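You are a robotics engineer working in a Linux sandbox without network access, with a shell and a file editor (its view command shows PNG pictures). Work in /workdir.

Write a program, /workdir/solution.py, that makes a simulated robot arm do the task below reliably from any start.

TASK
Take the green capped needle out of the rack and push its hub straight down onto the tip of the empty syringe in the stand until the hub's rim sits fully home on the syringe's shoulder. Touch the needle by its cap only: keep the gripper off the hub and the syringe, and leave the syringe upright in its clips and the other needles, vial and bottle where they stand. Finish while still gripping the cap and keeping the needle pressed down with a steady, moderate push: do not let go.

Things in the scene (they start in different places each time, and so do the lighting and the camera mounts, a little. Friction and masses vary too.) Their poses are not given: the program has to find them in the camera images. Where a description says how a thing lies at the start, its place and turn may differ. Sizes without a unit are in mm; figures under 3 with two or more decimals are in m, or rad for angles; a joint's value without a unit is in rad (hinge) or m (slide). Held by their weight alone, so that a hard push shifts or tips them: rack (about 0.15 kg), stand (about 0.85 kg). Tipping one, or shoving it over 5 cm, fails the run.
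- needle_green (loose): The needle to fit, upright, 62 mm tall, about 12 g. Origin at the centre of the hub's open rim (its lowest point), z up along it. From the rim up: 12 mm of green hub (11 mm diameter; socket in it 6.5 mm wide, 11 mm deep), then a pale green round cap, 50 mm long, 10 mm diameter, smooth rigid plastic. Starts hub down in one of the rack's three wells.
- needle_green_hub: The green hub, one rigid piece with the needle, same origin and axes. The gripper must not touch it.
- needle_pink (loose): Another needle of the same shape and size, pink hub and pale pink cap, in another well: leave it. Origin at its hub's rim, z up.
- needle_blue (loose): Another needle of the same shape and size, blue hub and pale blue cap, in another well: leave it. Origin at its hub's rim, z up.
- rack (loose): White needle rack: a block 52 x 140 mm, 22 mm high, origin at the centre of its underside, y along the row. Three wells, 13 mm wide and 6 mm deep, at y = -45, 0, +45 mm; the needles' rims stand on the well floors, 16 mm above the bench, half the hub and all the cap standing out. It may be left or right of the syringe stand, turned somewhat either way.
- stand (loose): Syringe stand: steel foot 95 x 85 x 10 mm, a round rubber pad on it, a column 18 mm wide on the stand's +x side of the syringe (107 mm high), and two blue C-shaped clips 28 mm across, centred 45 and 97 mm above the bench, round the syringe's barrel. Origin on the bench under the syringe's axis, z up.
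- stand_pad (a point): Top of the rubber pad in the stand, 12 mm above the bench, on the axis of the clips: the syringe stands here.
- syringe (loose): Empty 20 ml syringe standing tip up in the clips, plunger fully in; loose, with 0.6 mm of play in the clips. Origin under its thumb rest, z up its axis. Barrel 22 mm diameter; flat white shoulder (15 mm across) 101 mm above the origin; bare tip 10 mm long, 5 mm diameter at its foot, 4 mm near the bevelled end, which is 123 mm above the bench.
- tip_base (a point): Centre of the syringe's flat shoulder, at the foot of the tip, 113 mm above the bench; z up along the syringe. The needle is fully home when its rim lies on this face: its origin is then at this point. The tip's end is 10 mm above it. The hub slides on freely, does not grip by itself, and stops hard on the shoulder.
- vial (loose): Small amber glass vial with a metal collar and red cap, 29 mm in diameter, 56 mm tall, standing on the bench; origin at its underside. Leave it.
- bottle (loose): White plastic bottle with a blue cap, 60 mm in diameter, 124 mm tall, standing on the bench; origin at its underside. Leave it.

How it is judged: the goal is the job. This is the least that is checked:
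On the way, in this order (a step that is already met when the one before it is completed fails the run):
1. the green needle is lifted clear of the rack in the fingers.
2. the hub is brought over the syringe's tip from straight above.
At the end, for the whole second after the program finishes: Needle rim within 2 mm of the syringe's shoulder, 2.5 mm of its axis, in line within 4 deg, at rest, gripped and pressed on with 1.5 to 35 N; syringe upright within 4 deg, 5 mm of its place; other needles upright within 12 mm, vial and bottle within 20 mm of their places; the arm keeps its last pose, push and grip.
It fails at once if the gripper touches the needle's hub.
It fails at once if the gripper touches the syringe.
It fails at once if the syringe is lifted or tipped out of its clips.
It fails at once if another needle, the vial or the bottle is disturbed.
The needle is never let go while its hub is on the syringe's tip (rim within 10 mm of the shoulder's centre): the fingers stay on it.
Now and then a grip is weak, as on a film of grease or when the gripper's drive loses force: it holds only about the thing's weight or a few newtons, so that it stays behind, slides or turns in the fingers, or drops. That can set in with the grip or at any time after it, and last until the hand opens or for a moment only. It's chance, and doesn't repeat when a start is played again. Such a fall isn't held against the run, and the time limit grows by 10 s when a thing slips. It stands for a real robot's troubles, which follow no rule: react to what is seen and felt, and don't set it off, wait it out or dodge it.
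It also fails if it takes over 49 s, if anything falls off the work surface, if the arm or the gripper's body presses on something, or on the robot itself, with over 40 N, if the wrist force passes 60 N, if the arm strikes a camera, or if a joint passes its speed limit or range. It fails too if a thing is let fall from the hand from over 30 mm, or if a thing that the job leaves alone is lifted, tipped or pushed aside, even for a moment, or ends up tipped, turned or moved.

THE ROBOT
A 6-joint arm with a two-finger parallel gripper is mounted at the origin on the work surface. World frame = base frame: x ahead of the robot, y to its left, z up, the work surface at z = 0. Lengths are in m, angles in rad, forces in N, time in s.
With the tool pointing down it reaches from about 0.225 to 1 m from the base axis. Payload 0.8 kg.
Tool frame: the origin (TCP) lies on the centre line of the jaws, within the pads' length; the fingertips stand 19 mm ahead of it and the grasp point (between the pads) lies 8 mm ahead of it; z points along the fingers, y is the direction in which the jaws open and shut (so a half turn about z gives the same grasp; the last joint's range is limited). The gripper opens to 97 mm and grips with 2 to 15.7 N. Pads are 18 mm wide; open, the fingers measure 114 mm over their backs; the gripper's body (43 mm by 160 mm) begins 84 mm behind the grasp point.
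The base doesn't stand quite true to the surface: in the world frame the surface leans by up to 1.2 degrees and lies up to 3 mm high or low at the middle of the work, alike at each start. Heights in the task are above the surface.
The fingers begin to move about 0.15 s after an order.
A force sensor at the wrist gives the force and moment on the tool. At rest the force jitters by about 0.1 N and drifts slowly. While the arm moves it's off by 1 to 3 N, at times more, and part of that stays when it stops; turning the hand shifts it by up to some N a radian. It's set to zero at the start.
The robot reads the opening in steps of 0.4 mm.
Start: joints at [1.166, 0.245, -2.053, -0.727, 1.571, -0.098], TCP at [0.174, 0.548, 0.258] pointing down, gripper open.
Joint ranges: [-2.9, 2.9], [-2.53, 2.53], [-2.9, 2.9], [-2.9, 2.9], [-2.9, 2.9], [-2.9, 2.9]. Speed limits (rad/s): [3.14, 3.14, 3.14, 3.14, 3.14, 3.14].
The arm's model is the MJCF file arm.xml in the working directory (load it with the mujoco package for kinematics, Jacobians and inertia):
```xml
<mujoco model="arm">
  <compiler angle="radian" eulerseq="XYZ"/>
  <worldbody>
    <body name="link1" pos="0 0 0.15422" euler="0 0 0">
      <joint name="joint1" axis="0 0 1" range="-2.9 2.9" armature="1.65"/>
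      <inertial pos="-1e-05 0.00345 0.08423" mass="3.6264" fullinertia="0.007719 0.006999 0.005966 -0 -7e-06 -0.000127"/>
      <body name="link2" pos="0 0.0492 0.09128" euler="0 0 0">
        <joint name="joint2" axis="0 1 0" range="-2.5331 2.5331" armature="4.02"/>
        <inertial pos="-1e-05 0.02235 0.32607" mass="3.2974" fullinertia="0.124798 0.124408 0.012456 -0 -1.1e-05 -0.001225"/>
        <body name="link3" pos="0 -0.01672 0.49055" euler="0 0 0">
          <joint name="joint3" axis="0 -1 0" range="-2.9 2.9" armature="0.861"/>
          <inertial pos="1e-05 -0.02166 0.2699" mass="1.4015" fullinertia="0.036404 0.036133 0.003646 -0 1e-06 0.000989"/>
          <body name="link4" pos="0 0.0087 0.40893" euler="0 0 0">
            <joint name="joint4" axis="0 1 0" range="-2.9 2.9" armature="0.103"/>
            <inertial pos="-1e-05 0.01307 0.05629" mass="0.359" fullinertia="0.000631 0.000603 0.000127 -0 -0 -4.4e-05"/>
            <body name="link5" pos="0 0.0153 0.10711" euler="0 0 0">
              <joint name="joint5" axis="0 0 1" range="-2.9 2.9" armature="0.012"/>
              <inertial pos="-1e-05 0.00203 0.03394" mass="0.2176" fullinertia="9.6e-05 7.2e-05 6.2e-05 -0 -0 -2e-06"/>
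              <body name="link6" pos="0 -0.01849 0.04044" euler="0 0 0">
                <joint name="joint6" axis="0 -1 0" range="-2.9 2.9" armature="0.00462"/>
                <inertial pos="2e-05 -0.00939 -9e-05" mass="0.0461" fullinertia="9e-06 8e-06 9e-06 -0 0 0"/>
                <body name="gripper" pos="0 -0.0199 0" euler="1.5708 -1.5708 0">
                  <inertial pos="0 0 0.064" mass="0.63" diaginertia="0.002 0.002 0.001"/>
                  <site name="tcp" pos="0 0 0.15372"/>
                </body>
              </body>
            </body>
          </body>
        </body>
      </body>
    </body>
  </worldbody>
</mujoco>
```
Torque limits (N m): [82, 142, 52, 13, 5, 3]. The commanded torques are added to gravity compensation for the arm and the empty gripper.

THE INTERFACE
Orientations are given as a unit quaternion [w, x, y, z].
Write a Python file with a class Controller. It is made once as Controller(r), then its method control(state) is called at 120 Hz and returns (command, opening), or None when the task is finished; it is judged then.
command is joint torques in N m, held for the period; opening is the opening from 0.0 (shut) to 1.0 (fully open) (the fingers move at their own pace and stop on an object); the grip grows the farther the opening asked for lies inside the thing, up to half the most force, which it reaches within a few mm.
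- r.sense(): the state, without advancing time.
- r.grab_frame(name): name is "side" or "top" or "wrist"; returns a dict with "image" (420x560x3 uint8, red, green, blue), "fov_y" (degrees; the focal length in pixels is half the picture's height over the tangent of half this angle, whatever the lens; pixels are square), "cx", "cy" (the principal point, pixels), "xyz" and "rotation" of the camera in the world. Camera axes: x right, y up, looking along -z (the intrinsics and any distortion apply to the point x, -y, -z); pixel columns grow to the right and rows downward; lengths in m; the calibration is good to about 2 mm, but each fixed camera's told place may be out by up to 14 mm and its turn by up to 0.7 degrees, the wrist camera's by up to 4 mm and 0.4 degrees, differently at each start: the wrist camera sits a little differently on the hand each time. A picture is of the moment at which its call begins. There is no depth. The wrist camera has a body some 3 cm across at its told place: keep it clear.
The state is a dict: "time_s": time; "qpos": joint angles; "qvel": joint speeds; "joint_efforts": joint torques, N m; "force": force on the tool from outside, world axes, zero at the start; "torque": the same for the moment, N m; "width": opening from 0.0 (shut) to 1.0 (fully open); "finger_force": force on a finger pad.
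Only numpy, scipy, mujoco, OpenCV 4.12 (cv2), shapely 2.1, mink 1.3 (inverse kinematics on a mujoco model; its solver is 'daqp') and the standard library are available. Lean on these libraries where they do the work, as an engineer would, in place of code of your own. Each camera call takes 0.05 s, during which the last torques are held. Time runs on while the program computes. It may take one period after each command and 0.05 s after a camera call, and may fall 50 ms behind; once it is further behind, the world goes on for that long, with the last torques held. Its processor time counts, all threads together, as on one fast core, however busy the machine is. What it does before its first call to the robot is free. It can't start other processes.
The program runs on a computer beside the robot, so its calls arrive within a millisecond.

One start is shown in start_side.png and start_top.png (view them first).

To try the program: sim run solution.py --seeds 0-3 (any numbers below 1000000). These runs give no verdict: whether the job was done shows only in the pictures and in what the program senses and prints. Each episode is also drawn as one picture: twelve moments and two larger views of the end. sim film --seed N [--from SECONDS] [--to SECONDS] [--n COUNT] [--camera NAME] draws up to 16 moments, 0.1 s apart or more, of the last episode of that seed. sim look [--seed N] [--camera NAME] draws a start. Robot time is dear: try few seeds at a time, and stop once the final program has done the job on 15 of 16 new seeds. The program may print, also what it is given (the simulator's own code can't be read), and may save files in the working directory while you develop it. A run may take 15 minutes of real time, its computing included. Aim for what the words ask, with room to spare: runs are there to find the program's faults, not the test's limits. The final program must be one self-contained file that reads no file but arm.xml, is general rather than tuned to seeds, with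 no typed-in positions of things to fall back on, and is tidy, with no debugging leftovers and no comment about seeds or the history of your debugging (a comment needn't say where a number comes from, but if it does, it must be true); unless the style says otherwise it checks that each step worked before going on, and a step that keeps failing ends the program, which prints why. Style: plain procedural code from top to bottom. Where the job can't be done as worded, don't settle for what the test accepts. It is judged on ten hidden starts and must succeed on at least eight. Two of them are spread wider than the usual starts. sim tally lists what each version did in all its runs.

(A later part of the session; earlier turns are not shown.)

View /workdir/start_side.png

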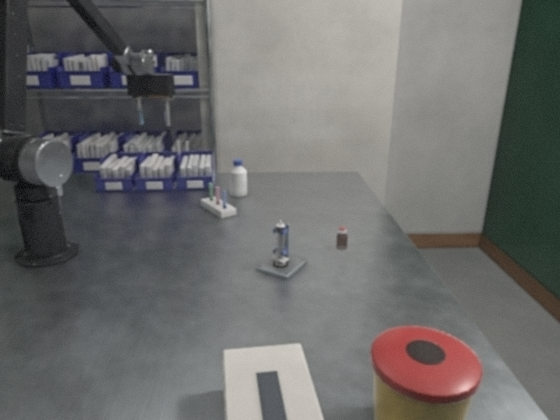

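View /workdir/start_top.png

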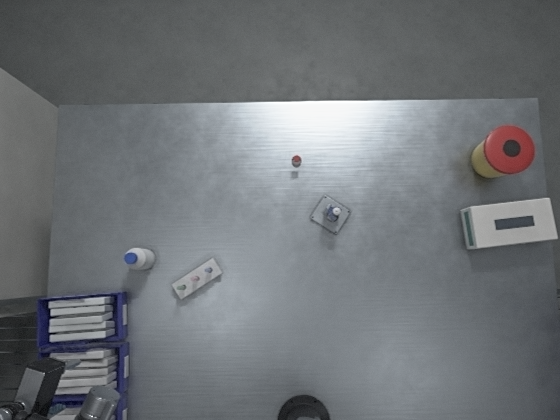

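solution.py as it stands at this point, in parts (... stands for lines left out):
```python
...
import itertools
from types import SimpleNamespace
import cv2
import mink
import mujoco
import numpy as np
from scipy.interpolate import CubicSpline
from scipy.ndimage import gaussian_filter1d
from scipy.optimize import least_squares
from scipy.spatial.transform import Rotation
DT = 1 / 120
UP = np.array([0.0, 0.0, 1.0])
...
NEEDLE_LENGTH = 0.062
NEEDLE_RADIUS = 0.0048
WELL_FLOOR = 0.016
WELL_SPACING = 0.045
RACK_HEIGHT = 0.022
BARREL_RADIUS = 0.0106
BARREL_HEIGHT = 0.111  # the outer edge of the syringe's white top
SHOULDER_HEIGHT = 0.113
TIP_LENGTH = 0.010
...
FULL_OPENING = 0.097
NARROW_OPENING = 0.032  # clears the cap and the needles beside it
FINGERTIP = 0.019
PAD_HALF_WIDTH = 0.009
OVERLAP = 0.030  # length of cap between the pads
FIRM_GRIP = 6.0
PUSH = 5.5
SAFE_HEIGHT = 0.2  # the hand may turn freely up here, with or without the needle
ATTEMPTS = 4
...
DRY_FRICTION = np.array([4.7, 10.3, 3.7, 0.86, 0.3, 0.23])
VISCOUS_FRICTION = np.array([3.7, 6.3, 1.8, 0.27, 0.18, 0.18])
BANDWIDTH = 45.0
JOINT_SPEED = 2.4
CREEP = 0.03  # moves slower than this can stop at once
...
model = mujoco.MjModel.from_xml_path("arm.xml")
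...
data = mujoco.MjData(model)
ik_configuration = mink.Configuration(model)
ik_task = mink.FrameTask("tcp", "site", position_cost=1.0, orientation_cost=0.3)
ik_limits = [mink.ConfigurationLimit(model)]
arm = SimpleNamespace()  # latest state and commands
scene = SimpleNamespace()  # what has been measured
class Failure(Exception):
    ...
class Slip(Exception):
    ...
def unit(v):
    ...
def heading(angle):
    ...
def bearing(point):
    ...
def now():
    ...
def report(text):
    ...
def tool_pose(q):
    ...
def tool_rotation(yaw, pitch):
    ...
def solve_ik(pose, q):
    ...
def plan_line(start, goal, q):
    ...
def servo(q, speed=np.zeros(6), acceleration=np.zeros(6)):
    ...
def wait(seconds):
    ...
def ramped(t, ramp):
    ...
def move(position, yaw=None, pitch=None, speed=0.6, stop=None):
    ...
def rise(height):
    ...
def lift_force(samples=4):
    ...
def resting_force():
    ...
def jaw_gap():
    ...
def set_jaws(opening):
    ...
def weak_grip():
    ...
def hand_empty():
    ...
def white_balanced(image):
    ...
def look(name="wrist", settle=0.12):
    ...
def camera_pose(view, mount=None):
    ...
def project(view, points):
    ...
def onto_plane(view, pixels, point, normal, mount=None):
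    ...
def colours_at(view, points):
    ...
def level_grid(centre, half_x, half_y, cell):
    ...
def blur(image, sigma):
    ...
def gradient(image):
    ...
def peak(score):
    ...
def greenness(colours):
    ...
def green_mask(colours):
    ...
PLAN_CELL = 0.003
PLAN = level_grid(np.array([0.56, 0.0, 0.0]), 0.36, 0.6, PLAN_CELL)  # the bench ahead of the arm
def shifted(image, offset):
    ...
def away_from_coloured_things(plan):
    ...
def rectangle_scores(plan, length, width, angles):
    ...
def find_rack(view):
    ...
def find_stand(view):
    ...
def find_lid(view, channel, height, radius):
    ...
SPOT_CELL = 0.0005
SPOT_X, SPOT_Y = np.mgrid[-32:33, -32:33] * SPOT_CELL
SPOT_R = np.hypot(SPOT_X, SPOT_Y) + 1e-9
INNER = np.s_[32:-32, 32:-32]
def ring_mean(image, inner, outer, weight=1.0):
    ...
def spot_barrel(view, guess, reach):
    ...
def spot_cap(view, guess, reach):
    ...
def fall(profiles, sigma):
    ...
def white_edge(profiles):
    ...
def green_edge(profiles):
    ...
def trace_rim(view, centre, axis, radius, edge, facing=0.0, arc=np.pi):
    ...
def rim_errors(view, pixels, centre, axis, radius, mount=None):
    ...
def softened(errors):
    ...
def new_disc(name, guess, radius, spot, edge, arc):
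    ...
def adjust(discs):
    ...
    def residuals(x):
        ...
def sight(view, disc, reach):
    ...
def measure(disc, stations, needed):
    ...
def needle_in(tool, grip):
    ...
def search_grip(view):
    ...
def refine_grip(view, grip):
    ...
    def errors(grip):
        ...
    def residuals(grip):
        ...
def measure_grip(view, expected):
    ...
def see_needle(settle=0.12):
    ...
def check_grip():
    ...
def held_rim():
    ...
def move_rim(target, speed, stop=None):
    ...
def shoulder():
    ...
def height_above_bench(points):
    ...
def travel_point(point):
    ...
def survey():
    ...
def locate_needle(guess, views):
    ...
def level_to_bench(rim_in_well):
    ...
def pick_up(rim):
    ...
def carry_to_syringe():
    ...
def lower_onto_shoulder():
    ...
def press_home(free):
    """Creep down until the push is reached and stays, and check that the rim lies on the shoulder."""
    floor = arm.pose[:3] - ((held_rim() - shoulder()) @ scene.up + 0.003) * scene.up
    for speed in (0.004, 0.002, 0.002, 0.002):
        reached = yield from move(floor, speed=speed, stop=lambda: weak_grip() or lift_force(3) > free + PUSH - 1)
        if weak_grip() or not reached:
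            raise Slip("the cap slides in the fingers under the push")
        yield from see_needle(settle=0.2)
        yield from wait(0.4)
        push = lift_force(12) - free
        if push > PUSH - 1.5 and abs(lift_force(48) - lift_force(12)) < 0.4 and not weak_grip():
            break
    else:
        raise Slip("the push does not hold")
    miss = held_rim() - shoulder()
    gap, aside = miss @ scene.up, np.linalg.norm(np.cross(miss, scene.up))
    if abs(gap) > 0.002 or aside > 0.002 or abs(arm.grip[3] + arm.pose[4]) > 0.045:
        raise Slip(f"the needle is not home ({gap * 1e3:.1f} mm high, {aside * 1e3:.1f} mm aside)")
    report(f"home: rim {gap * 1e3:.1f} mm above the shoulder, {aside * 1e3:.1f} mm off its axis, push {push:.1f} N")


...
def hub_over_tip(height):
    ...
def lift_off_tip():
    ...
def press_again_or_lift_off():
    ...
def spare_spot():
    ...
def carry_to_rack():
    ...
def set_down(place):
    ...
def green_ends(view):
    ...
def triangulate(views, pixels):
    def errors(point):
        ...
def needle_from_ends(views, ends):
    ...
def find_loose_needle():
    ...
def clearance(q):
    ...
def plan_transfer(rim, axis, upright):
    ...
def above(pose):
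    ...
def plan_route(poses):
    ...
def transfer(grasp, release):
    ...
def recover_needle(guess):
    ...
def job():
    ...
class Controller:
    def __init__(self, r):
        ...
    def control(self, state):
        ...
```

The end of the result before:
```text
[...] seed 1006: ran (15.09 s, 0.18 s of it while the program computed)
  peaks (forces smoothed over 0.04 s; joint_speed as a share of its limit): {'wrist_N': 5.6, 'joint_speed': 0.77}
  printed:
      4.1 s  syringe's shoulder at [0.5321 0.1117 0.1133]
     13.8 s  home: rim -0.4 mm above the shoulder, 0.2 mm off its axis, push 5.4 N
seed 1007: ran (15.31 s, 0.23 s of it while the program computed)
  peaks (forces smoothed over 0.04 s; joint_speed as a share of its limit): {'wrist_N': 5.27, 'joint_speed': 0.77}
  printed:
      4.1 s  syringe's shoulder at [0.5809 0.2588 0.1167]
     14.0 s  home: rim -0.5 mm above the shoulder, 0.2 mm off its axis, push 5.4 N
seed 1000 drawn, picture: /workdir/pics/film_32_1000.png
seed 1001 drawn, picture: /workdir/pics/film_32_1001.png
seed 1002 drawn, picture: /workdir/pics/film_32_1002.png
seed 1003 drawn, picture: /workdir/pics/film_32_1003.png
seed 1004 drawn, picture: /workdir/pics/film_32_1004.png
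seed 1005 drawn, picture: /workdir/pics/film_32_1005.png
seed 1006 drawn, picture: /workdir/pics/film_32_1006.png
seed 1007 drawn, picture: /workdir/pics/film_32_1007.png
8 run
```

```bash
cd /workdir; sim run solution.py --seeds 1008-1015; python - <<'E'
import cv2,glob,numpy as np
W=[];T=[]
for s in range(1000,1016):
    a=cv2.imread(sorted(glob.glob(f'pics/film_*_{s}.png'))[-1])
    w=cv2.resize(a[875:1075,185:325],None,fx=1.75,fy=1.75,interpolation=cv2.INTER_CUBIC); cv2.putText(w,str(s),(5,20),0,.6,(0,255,255),2); W.append(w)
    t=a[790:1030,700:1140].copy(); cv2.putText(t,str(s),(5,20),0,.6,(0,255,255),2); T.append(t)
cv2.imwrite('m.png',np.vstack([np.hstack(W[:8]),np.hstack(W[8:])])); cv2.imwrite('m2.png',np.vstack([np.hstack(T[k:k+4]) for k in range(0,16,4)]))
E
```

View /workdir/m.png

View /workdir/m2.png

```text
seed 1008: ran (15.34 s, 0.57 s of it while the program computed)
  peaks (forces smoothed over 0.04 s; joint_speed as a share of its limit): {'wrist_N': 6.35, 'joint_speed': 0.77}
  printed:
      4.4 s  syringe's shoulder at [0.4205 0.1185 0.1192]
     14.0 s  home: rim -0.2 mm above the shoulder, 0.3 mm off its axis, push 5.6 N
seed 1009: ran (15.59 s, 0.15 s of it while the program computed)
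  peaks (forces smoothed over 0.04 s; joint_speed as a share of its limit): {'wrist_N': 5.82, 'joint_speed': 0.77}
  printed:
      4.4 s  syringe's shoulder at [ 0.6731 -0.0373  0.1108]
     14.3 s  home: rim -0.3 mm above the shoulder, 0.3 mm off its axis, push 5.6 N
seed 1010: ran (29.97 s, 0.28 s of it while the program computed)
  peaks (forces smoothed over 0.04 s; joint_speed as a share of its limit): {'wrist_N': 5.78, 'joint_speed': 0.77}
  printed:
      4.0 s  syringe's shoulder at [0.4797 0.2164 0.1175]
      8.0 s  bad grip: 4.1 N on the pads, slid 0.1 mm
     15.4 s  slip: the grip weakened on the way
     28.7 s  home: rim -0.6 mm above the shoulder, 0.3 mm off its axis, push 5.4 N
seed 1011: ran (14.49 s, 0.12 s of it while the program computed)
  peaks (forces smoothed over 0.04 s; joint_speed as a share of its limit): {'wrist_N': 6.19, 'joint_speed': 0.77}
  printed:
      3.9 s  syringe's shoulder at [0.4825 0.1938 0.1161]
     13.2 s  home: rim 0.3 mm above the shoulder, 0.6 mm off its axis, push 6.0 N
seed 1012: ran (15.76 s, 0.07 s of it while the program computed)
  peaks (forces smoothed over 0.04 s; joint_speed as a share of its limit): {'wrist_N': 5.77, 'joint_speed': 0.77}
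  printed:
      4.3 s  syringe's shoulder at [ 0.5754 -0.0635  0.1159]
     14.5 s  home: rim -1.7 mm above the shoulder, 0.3 mm off its axis, push 5.2 N
seed 1013: ran (15.32 s, 0.17 s of it while the program computed)
  peaks (forces smoothed over 0.04 s; joint_speed as a share of its limit): {'wrist_N': 5.99, 'joint_speed': 0.77}
  printed:
      4.5 s  syringe's shoulder at [ 0.526  -0.1517  0.1126]
     14.0 s  home: rim 0.6 mm above the shoulder, 0.4 mm off its axis, push 5.3 N
seed 1014: ran (15.01 s, 0.23 s of it while the program computed)
  peaks (forces smoothed over 0.04 s; joint_speed as a share of its limit): {'wrist_N': 5.35, 'joint_speed': 0.77}
  printed:
      4.2 s  syringe's shoulder at [0.6023 0.1923 0.118 ]
     13.7 s  home: rim 0.8 mm above the shoulder, 0.2 mm off its axis, push 5.6 N
seed 1015: ran (15.29 s, 0.06 s of it while the program computed)
  peaks (forces smoothed over 0.04 s; joint_speed as a share of its limit): {'wrist_N': 5.26, 'joint_speed': 0.77}
  printed:
      4.1 s  syringe's shoulder at [0.5988 0.0901 0.1158]
     14.0 s  home: rim -0.4 mm above the shoulder, 0.3 mm off its axis, push 4.6 N
seed 1008 drawn, picture: /workdir/pics/film_40_1008.png
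seed 1009 drawn, picture: /workdir/pics/film_40_1009.png
seed 1010 drawn, picture: /workdir/pics/film_40_1010.png
seed 1011 drawn, picture: /workdir/pics/film_40_1011.png
seed 1012 drawn, picture: /workdir/pics/film_40_1012.png
seed 1013 drawn, picture: /workdir/pics/film_40_1013.png
seed 1014 drawn, picture: /workdir/pics/film_40_1014.png
seed 1015 drawn, picture: /workdir/pics/film_40_1015.png
8 run
```

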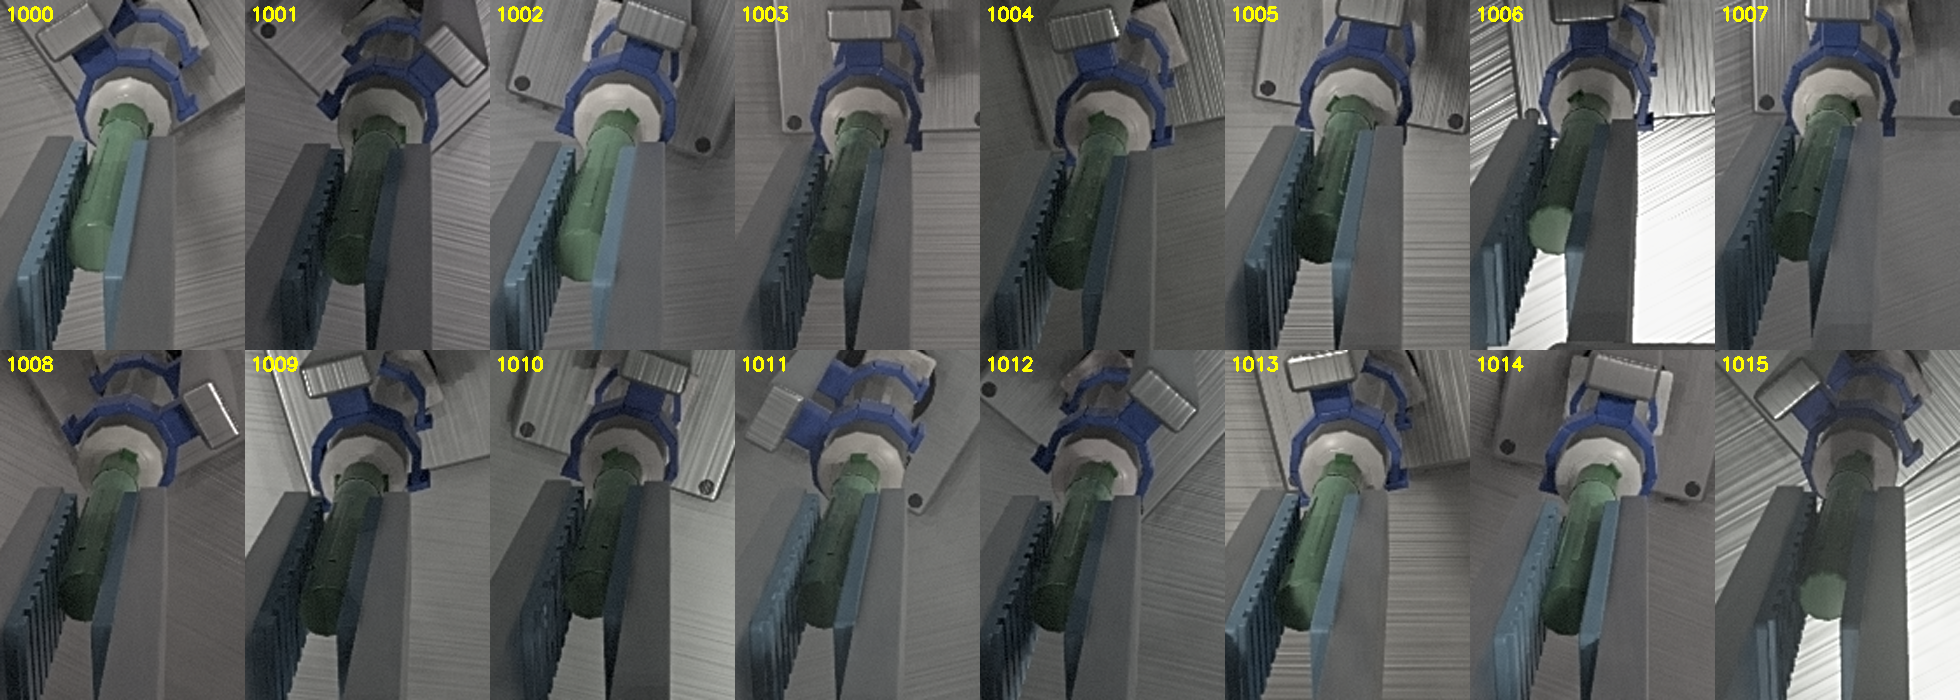

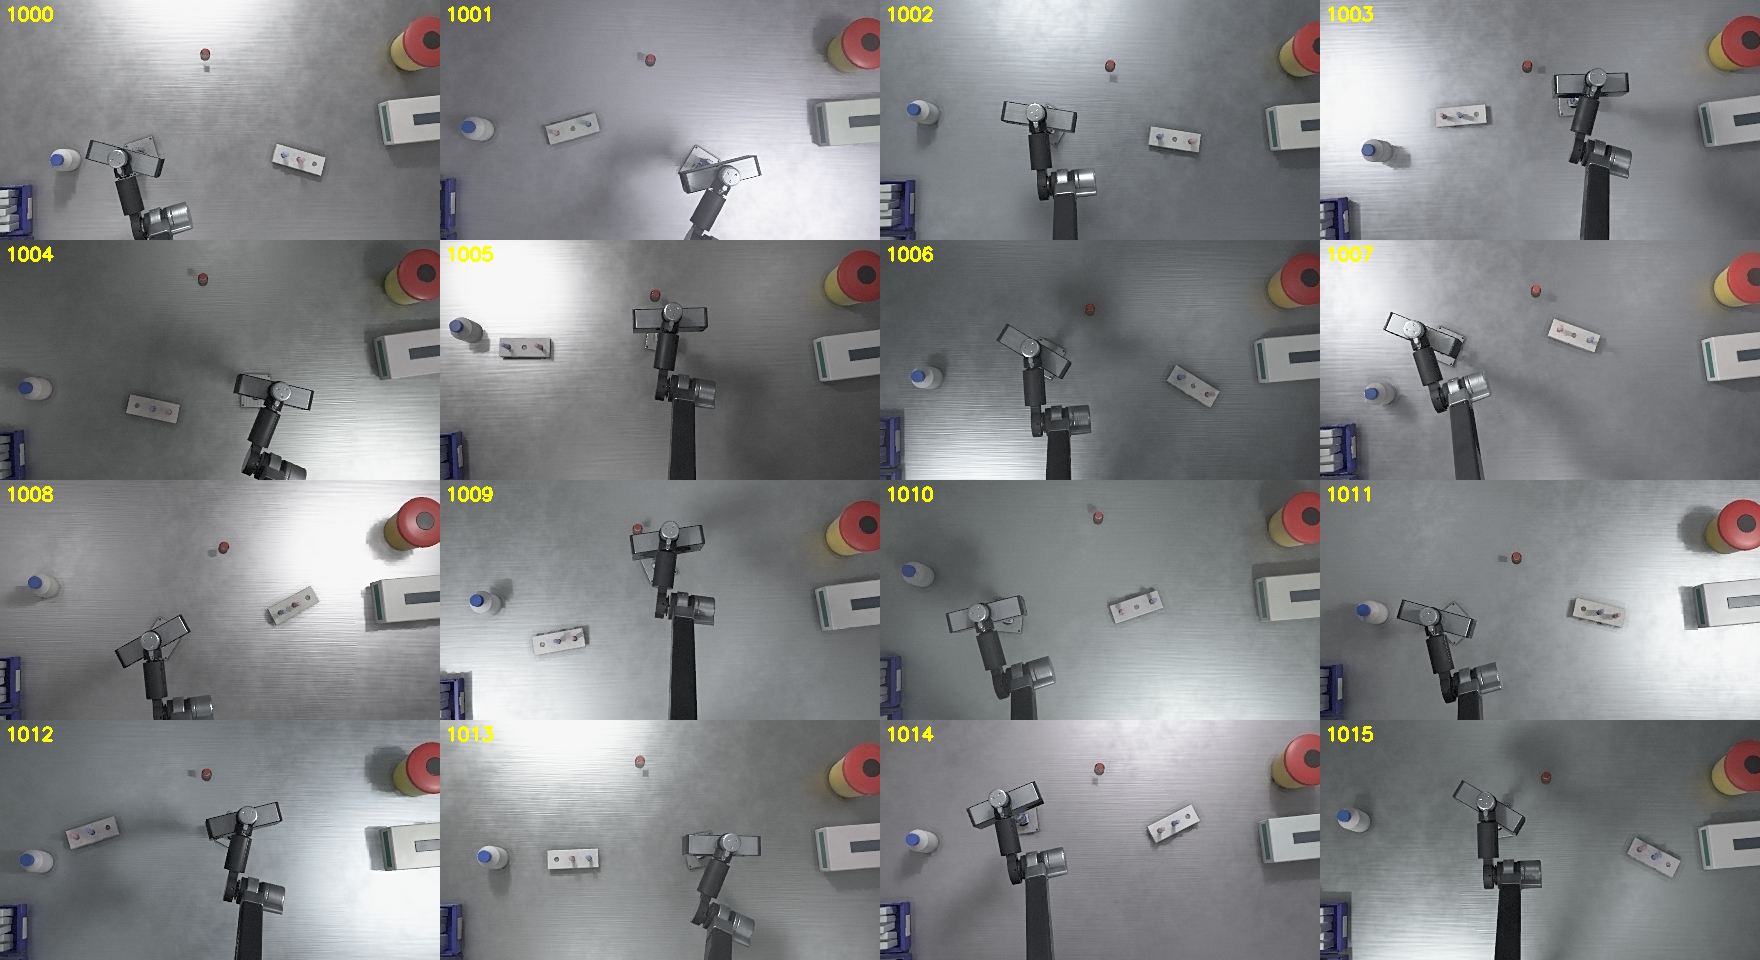

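```bash
cd /workdir; python - <<'E'
s=open('solution.py').read()
for a,b in (("if abs(gap) > 0.002 or","if gap > 0.002 or"),("@ scene.up + 0.003) * scene.up\n    for speed","@ scene.up + 0.004) * scene.up\n    for speed")):
    assert a in s; s=s.replace(a,b)
open('solution.py','w').write(s)
E
sim run solution.py --seeds 2000-2007 | grep -v -e drawn -e "printed" -e "shoulder at"
```

```text
seed 2000: ran (15.62 s, 0.62 s of it while the program computed)
  peaks (forces smoothed over 0.04 s; joint_speed as a share of its limit): {'wrist_N': 5.41, 'joint_speed': 0.77}
     14.3 s  home: rim 0.1 mm above the shoulder, 0.1 mm off its axis, push 5.7 N
seed 2001: ran (21.11 s, 0.79 s of it while the program computed)
  peaks (forces smoothed over 0.04 s; joint_speed as a share of its limit): {'wrist_N': 5.99, 'joint_speed': 0.77}
      8.6 s  bad grip: 5.3 N on the pads, slid -0.7 mm
     19.8 s  home: rim -0.1 mm above the shoulder, 0.3 mm off its axis, push 5.8 N
seed 2002: ran (15.87 s, 0.86 s of it while the program computed)
  peaks (forces smoothed over 0.04 s; joint_speed as a share of its limit): {'wrist_N': 5.65, 'joint_speed': 0.77}
     14.6 s  home: rim -0.2 mm above the shoulder, 0.2 mm off its axis, push 5.0 N
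seed 2003: ran (15.77 s, 0.77 s of it while the program computed)
  peaks (forces smoothed over 0.04 s; joint_speed as a share of its limit): {'wrist_N': 5.91, 'joint_speed': 0.77}
     14.5 s  home: rim -0.5 mm above the shoulder, 0.2 mm off its axis, push 5.3 N
seed 2004: ran (14.54 s, 0.09 s of it while the program computed)
  peaks (forces smoothed over 0.04 s; joint_speed as a share of its limit): {'wrist_N': 5.67, 'joint_speed': 0.77}
     13.2 s  home: rim 0.7 mm above the shoulder, 0.0 mm off its axis, push 5.1 N
seed 2005: ran (15.57 s, 0.09 s of it while the program computed)
  peaks (forces smoothed over 0.04 s; joint_speed as a share of its limit): {'wrist_N': 5.57, 'joint_speed': 0.77}
     14.3 s  home: rim -0.1 mm above the shoulder, 0.3 mm off its axis, push 5.0 N
seed 2006: ran (15.87 s, 0.32 s of it while the program computed)
  peaks (forces smoothed over 0.04 s; joint_speed as a share of its limit): {'wrist_N': 5.34, 'joint_speed': 0.77}
     14.6 s  home: rim -0.7 mm above the shoulder, 0.2 mm off its axis, push 5.4 N
seed 2007: ran (14.9 s, 0.24 s of it while the program computed)
  peaks (forces smoothed over 0.04 s; joint_speed as a share of its limit): {'wrist_N': 5.6, 'joint_speed': 0.77}
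     13.6 s  home: rim -0.8 mm above the shoulder, 0.2 mm off its axis, push 5.9 N
8 run
```

```bash
cd /workdir; sim run solution.py --seeds 2008-2015 | grep -v -e drawn -e "printed" -e "shoulder at"; python - <<'E'
import cv2,glob,numpy as np
W=[];T=[]
for s in range(2000,2016):
    a=cv2.imread(sorted(glob.glob(f'pics/film_*_{s}.png'))[-1])
    w=cv2.resize(a[875:1075,185:325],None,fx=1.75,fy=1.75,interpolation=cv2.INTER_CUBIC); cv2.putText(w,str(s),(5,20),0,.6,(0,255,255),2); W.append(w)
    t=a[790:1030,700:1140].copy(); cv2.putText(t,str(s),(5,20),0,.6,(0,255,255),2); T.append(t)
cv2.imwrite('m.png',np.vstack([np.hstack(W[:8]),np.hstack(W[8:])])); cv2.imwrite('m2.png',np.vstack([np.hstack(T[k:k+4]) for k in range(0,16,4)]))
E
sim tally | tail -30
```

View /workdir/m.png

View /workdir/m2.png

```text
seed 2008: ran (15.18 s, 0.33 s of it while the program computed)
  peaks (forces smoothed over 0.04 s; joint_speed as a share of its limit): {'wrist_N': 5.64, 'joint_speed': 0.77}
     13.9 s  home: rim 0.3 mm above the shoulder, 0.2 mm off its axis, push 5.7 N
seed 2009: ran (16.18 s, 0.28 s of it while the program computed)
  peaks (forces smoothed over 0.04 s; joint_speed as a share of its limit): {'wrist_N': 5.19, 'joint_speed': 0.77}
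     14.9 s  home: rim -1.2 mm above the shoulder, 0.3 mm off its axis, push 5.2 N
seed 2010: ran (15.62 s, 0.28 s of it while the program computed)
  peaks (forces smoothed over 0.04 s; joint_speed as a share of its limit): {'wrist_N': 5.71, 'joint_speed': 0.77}
     14.3 s  home: rim -0.8 mm above the shoulder, 0.3 mm off its axis, push 5.5 N
seed 2011: ran (15.44 s, 0.42 s of it while the program computed)
  peaks (forces smoothed over 0.04 s; joint_speed as a share of its limit): {'wrist_N': 5.96, 'joint_speed': 0.77}
     14.1 s  home: rim -0.4 mm above the shoulder, 0.6 mm off its axis, push 5.1 N
seed 2012: ran (15.58 s, 0.23 s of it while the program computed)
  peaks (forces smoothed over 0.04 s; joint_speed as a share of its limit): {'wrist_N': 5.71, 'joint_speed': 0.77}
     14.3 s  home: rim -1.0 mm above the shoulder, 0.2 mm off its axis, push 5.3 N
seed 2013: ran (15.03 s, 0.49 s of it while the program computed)
  peaks (forces smoothed over 0.04 s; joint_speed as a share of its limit): {'wrist_N': 5.2, 'joint_speed': 0.77}
     13.7 s  home: rim 0.3 mm above the shoulder, 0.2 mm off its axis, push 5.4 N
seed 2014: ran (16.03 s, 0.37 s of it while the program computed)
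  peaks (forces smoothed over 0.04 s; joint_speed as a share of its limit): {'wrist_N': 5.31, 'joint_speed': 0.77}
     14.7 s  home: rim -1.0 mm above the shoulder, 0.3 mm off its axis, push 5.5 N
seed 2015: ran (15.06 s, 0.42 s of it while the program computed)
  peaks (forces smoothed over 0.04 s; joint_speed as a share of its limit): {'wrist_N': 6.07, 'joint_speed': 0.77}
     13.8 s  home: rim 0.3 mm above the shoulder, 0.4 mm off its axis, push 5.3 N
8 run
versions 1-3: 4 runs
version 4, dev.py: 4 runs, on seeds 1-4; peak wrist force 16 N, highest fall 0 mm, largest shift of a thing to be left alone 1 mm
version 5, dev.py: 6 runs, on seeds 5-10; peak wrist force 6 N, highest fall 0 mm, largest shift of a thing to be left alone 0 mm
version 6, devp.py: 1 runs, on seeds 11; peak wrist force 6 N, highest fall 0 mm, largest shift of a thing to be left alone 0 mm
version 7, devd.py: 2 runs, on seeds 12-13; peak wrist force 1 N, highest fall 118 mm, largest shift of a thing to be left alone 0 mm
version 8, devd.py: 1 runs, on seeds 12; peak wrist force 6 N, highest fall 92 mm, largest shift of a thing to be left alone 0 mm
version 9, deve.py: 2 runs, on seeds 14-15; peak wrist force 7 N, highest fall 104 mm, largest shift of a thing to be left alone 0 mm
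version 10, deve.py: 1 runs, on seeds 15; peak wrist force 6 N, highest fall 92 mm, largest shift of a thing to be left alone 0 mm
version 11, devd.py: 1 runs, on seeds 16; peak wrist force 8 N, highest fall 104 mm, largest shift of a thing to be left alone 0 mm
version 12, devs.py: 1 runs, on seeds 21; peak wrist force 6 N, highest fall 0 mm, largest shift of a thing to be left alone 0 mm
version 13, devd.py: 1 runs, on seeds 17; peak wrist force 6 N, highest fall 116 mm, largest shift of a thing to be left alone 0 mm
version 14, solution.py: 16 runs, on seeds 1000-1015; peak wrist force 6 N, highest fall 0 mm, largest shift of a thing to be left alone 0 mm
version 15, solution.py as it stands: 16 runs, on seeds 2000-2015; peak wrist force 6 N, highest fall 0 mm, largest shift of a thing to be left alone 0 mm
```

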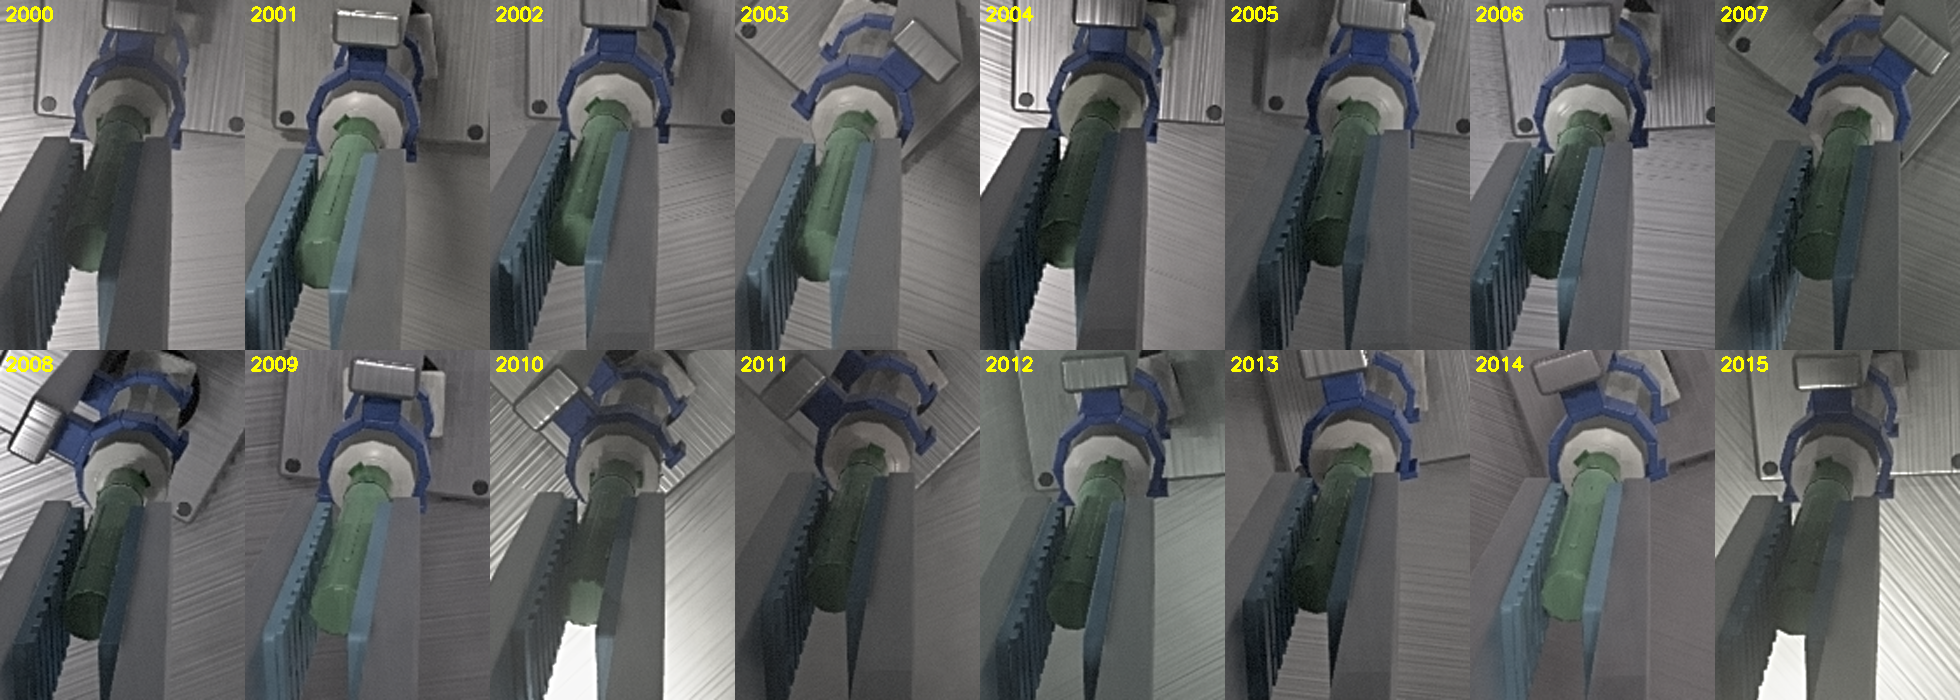

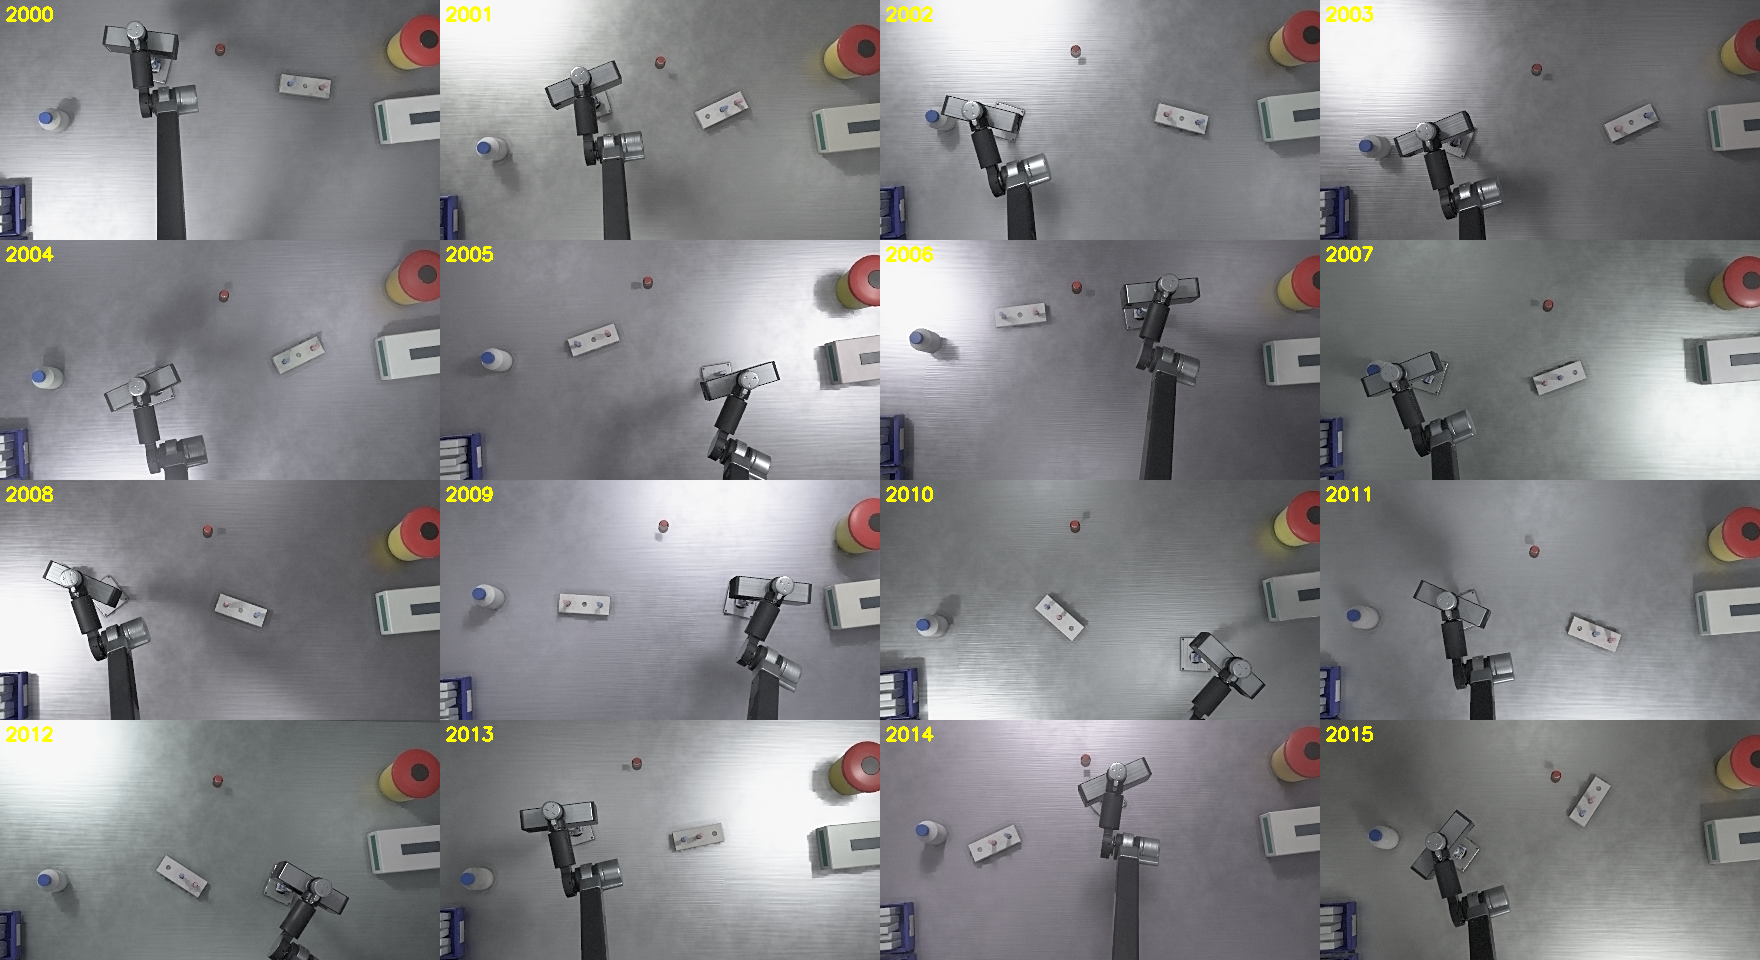

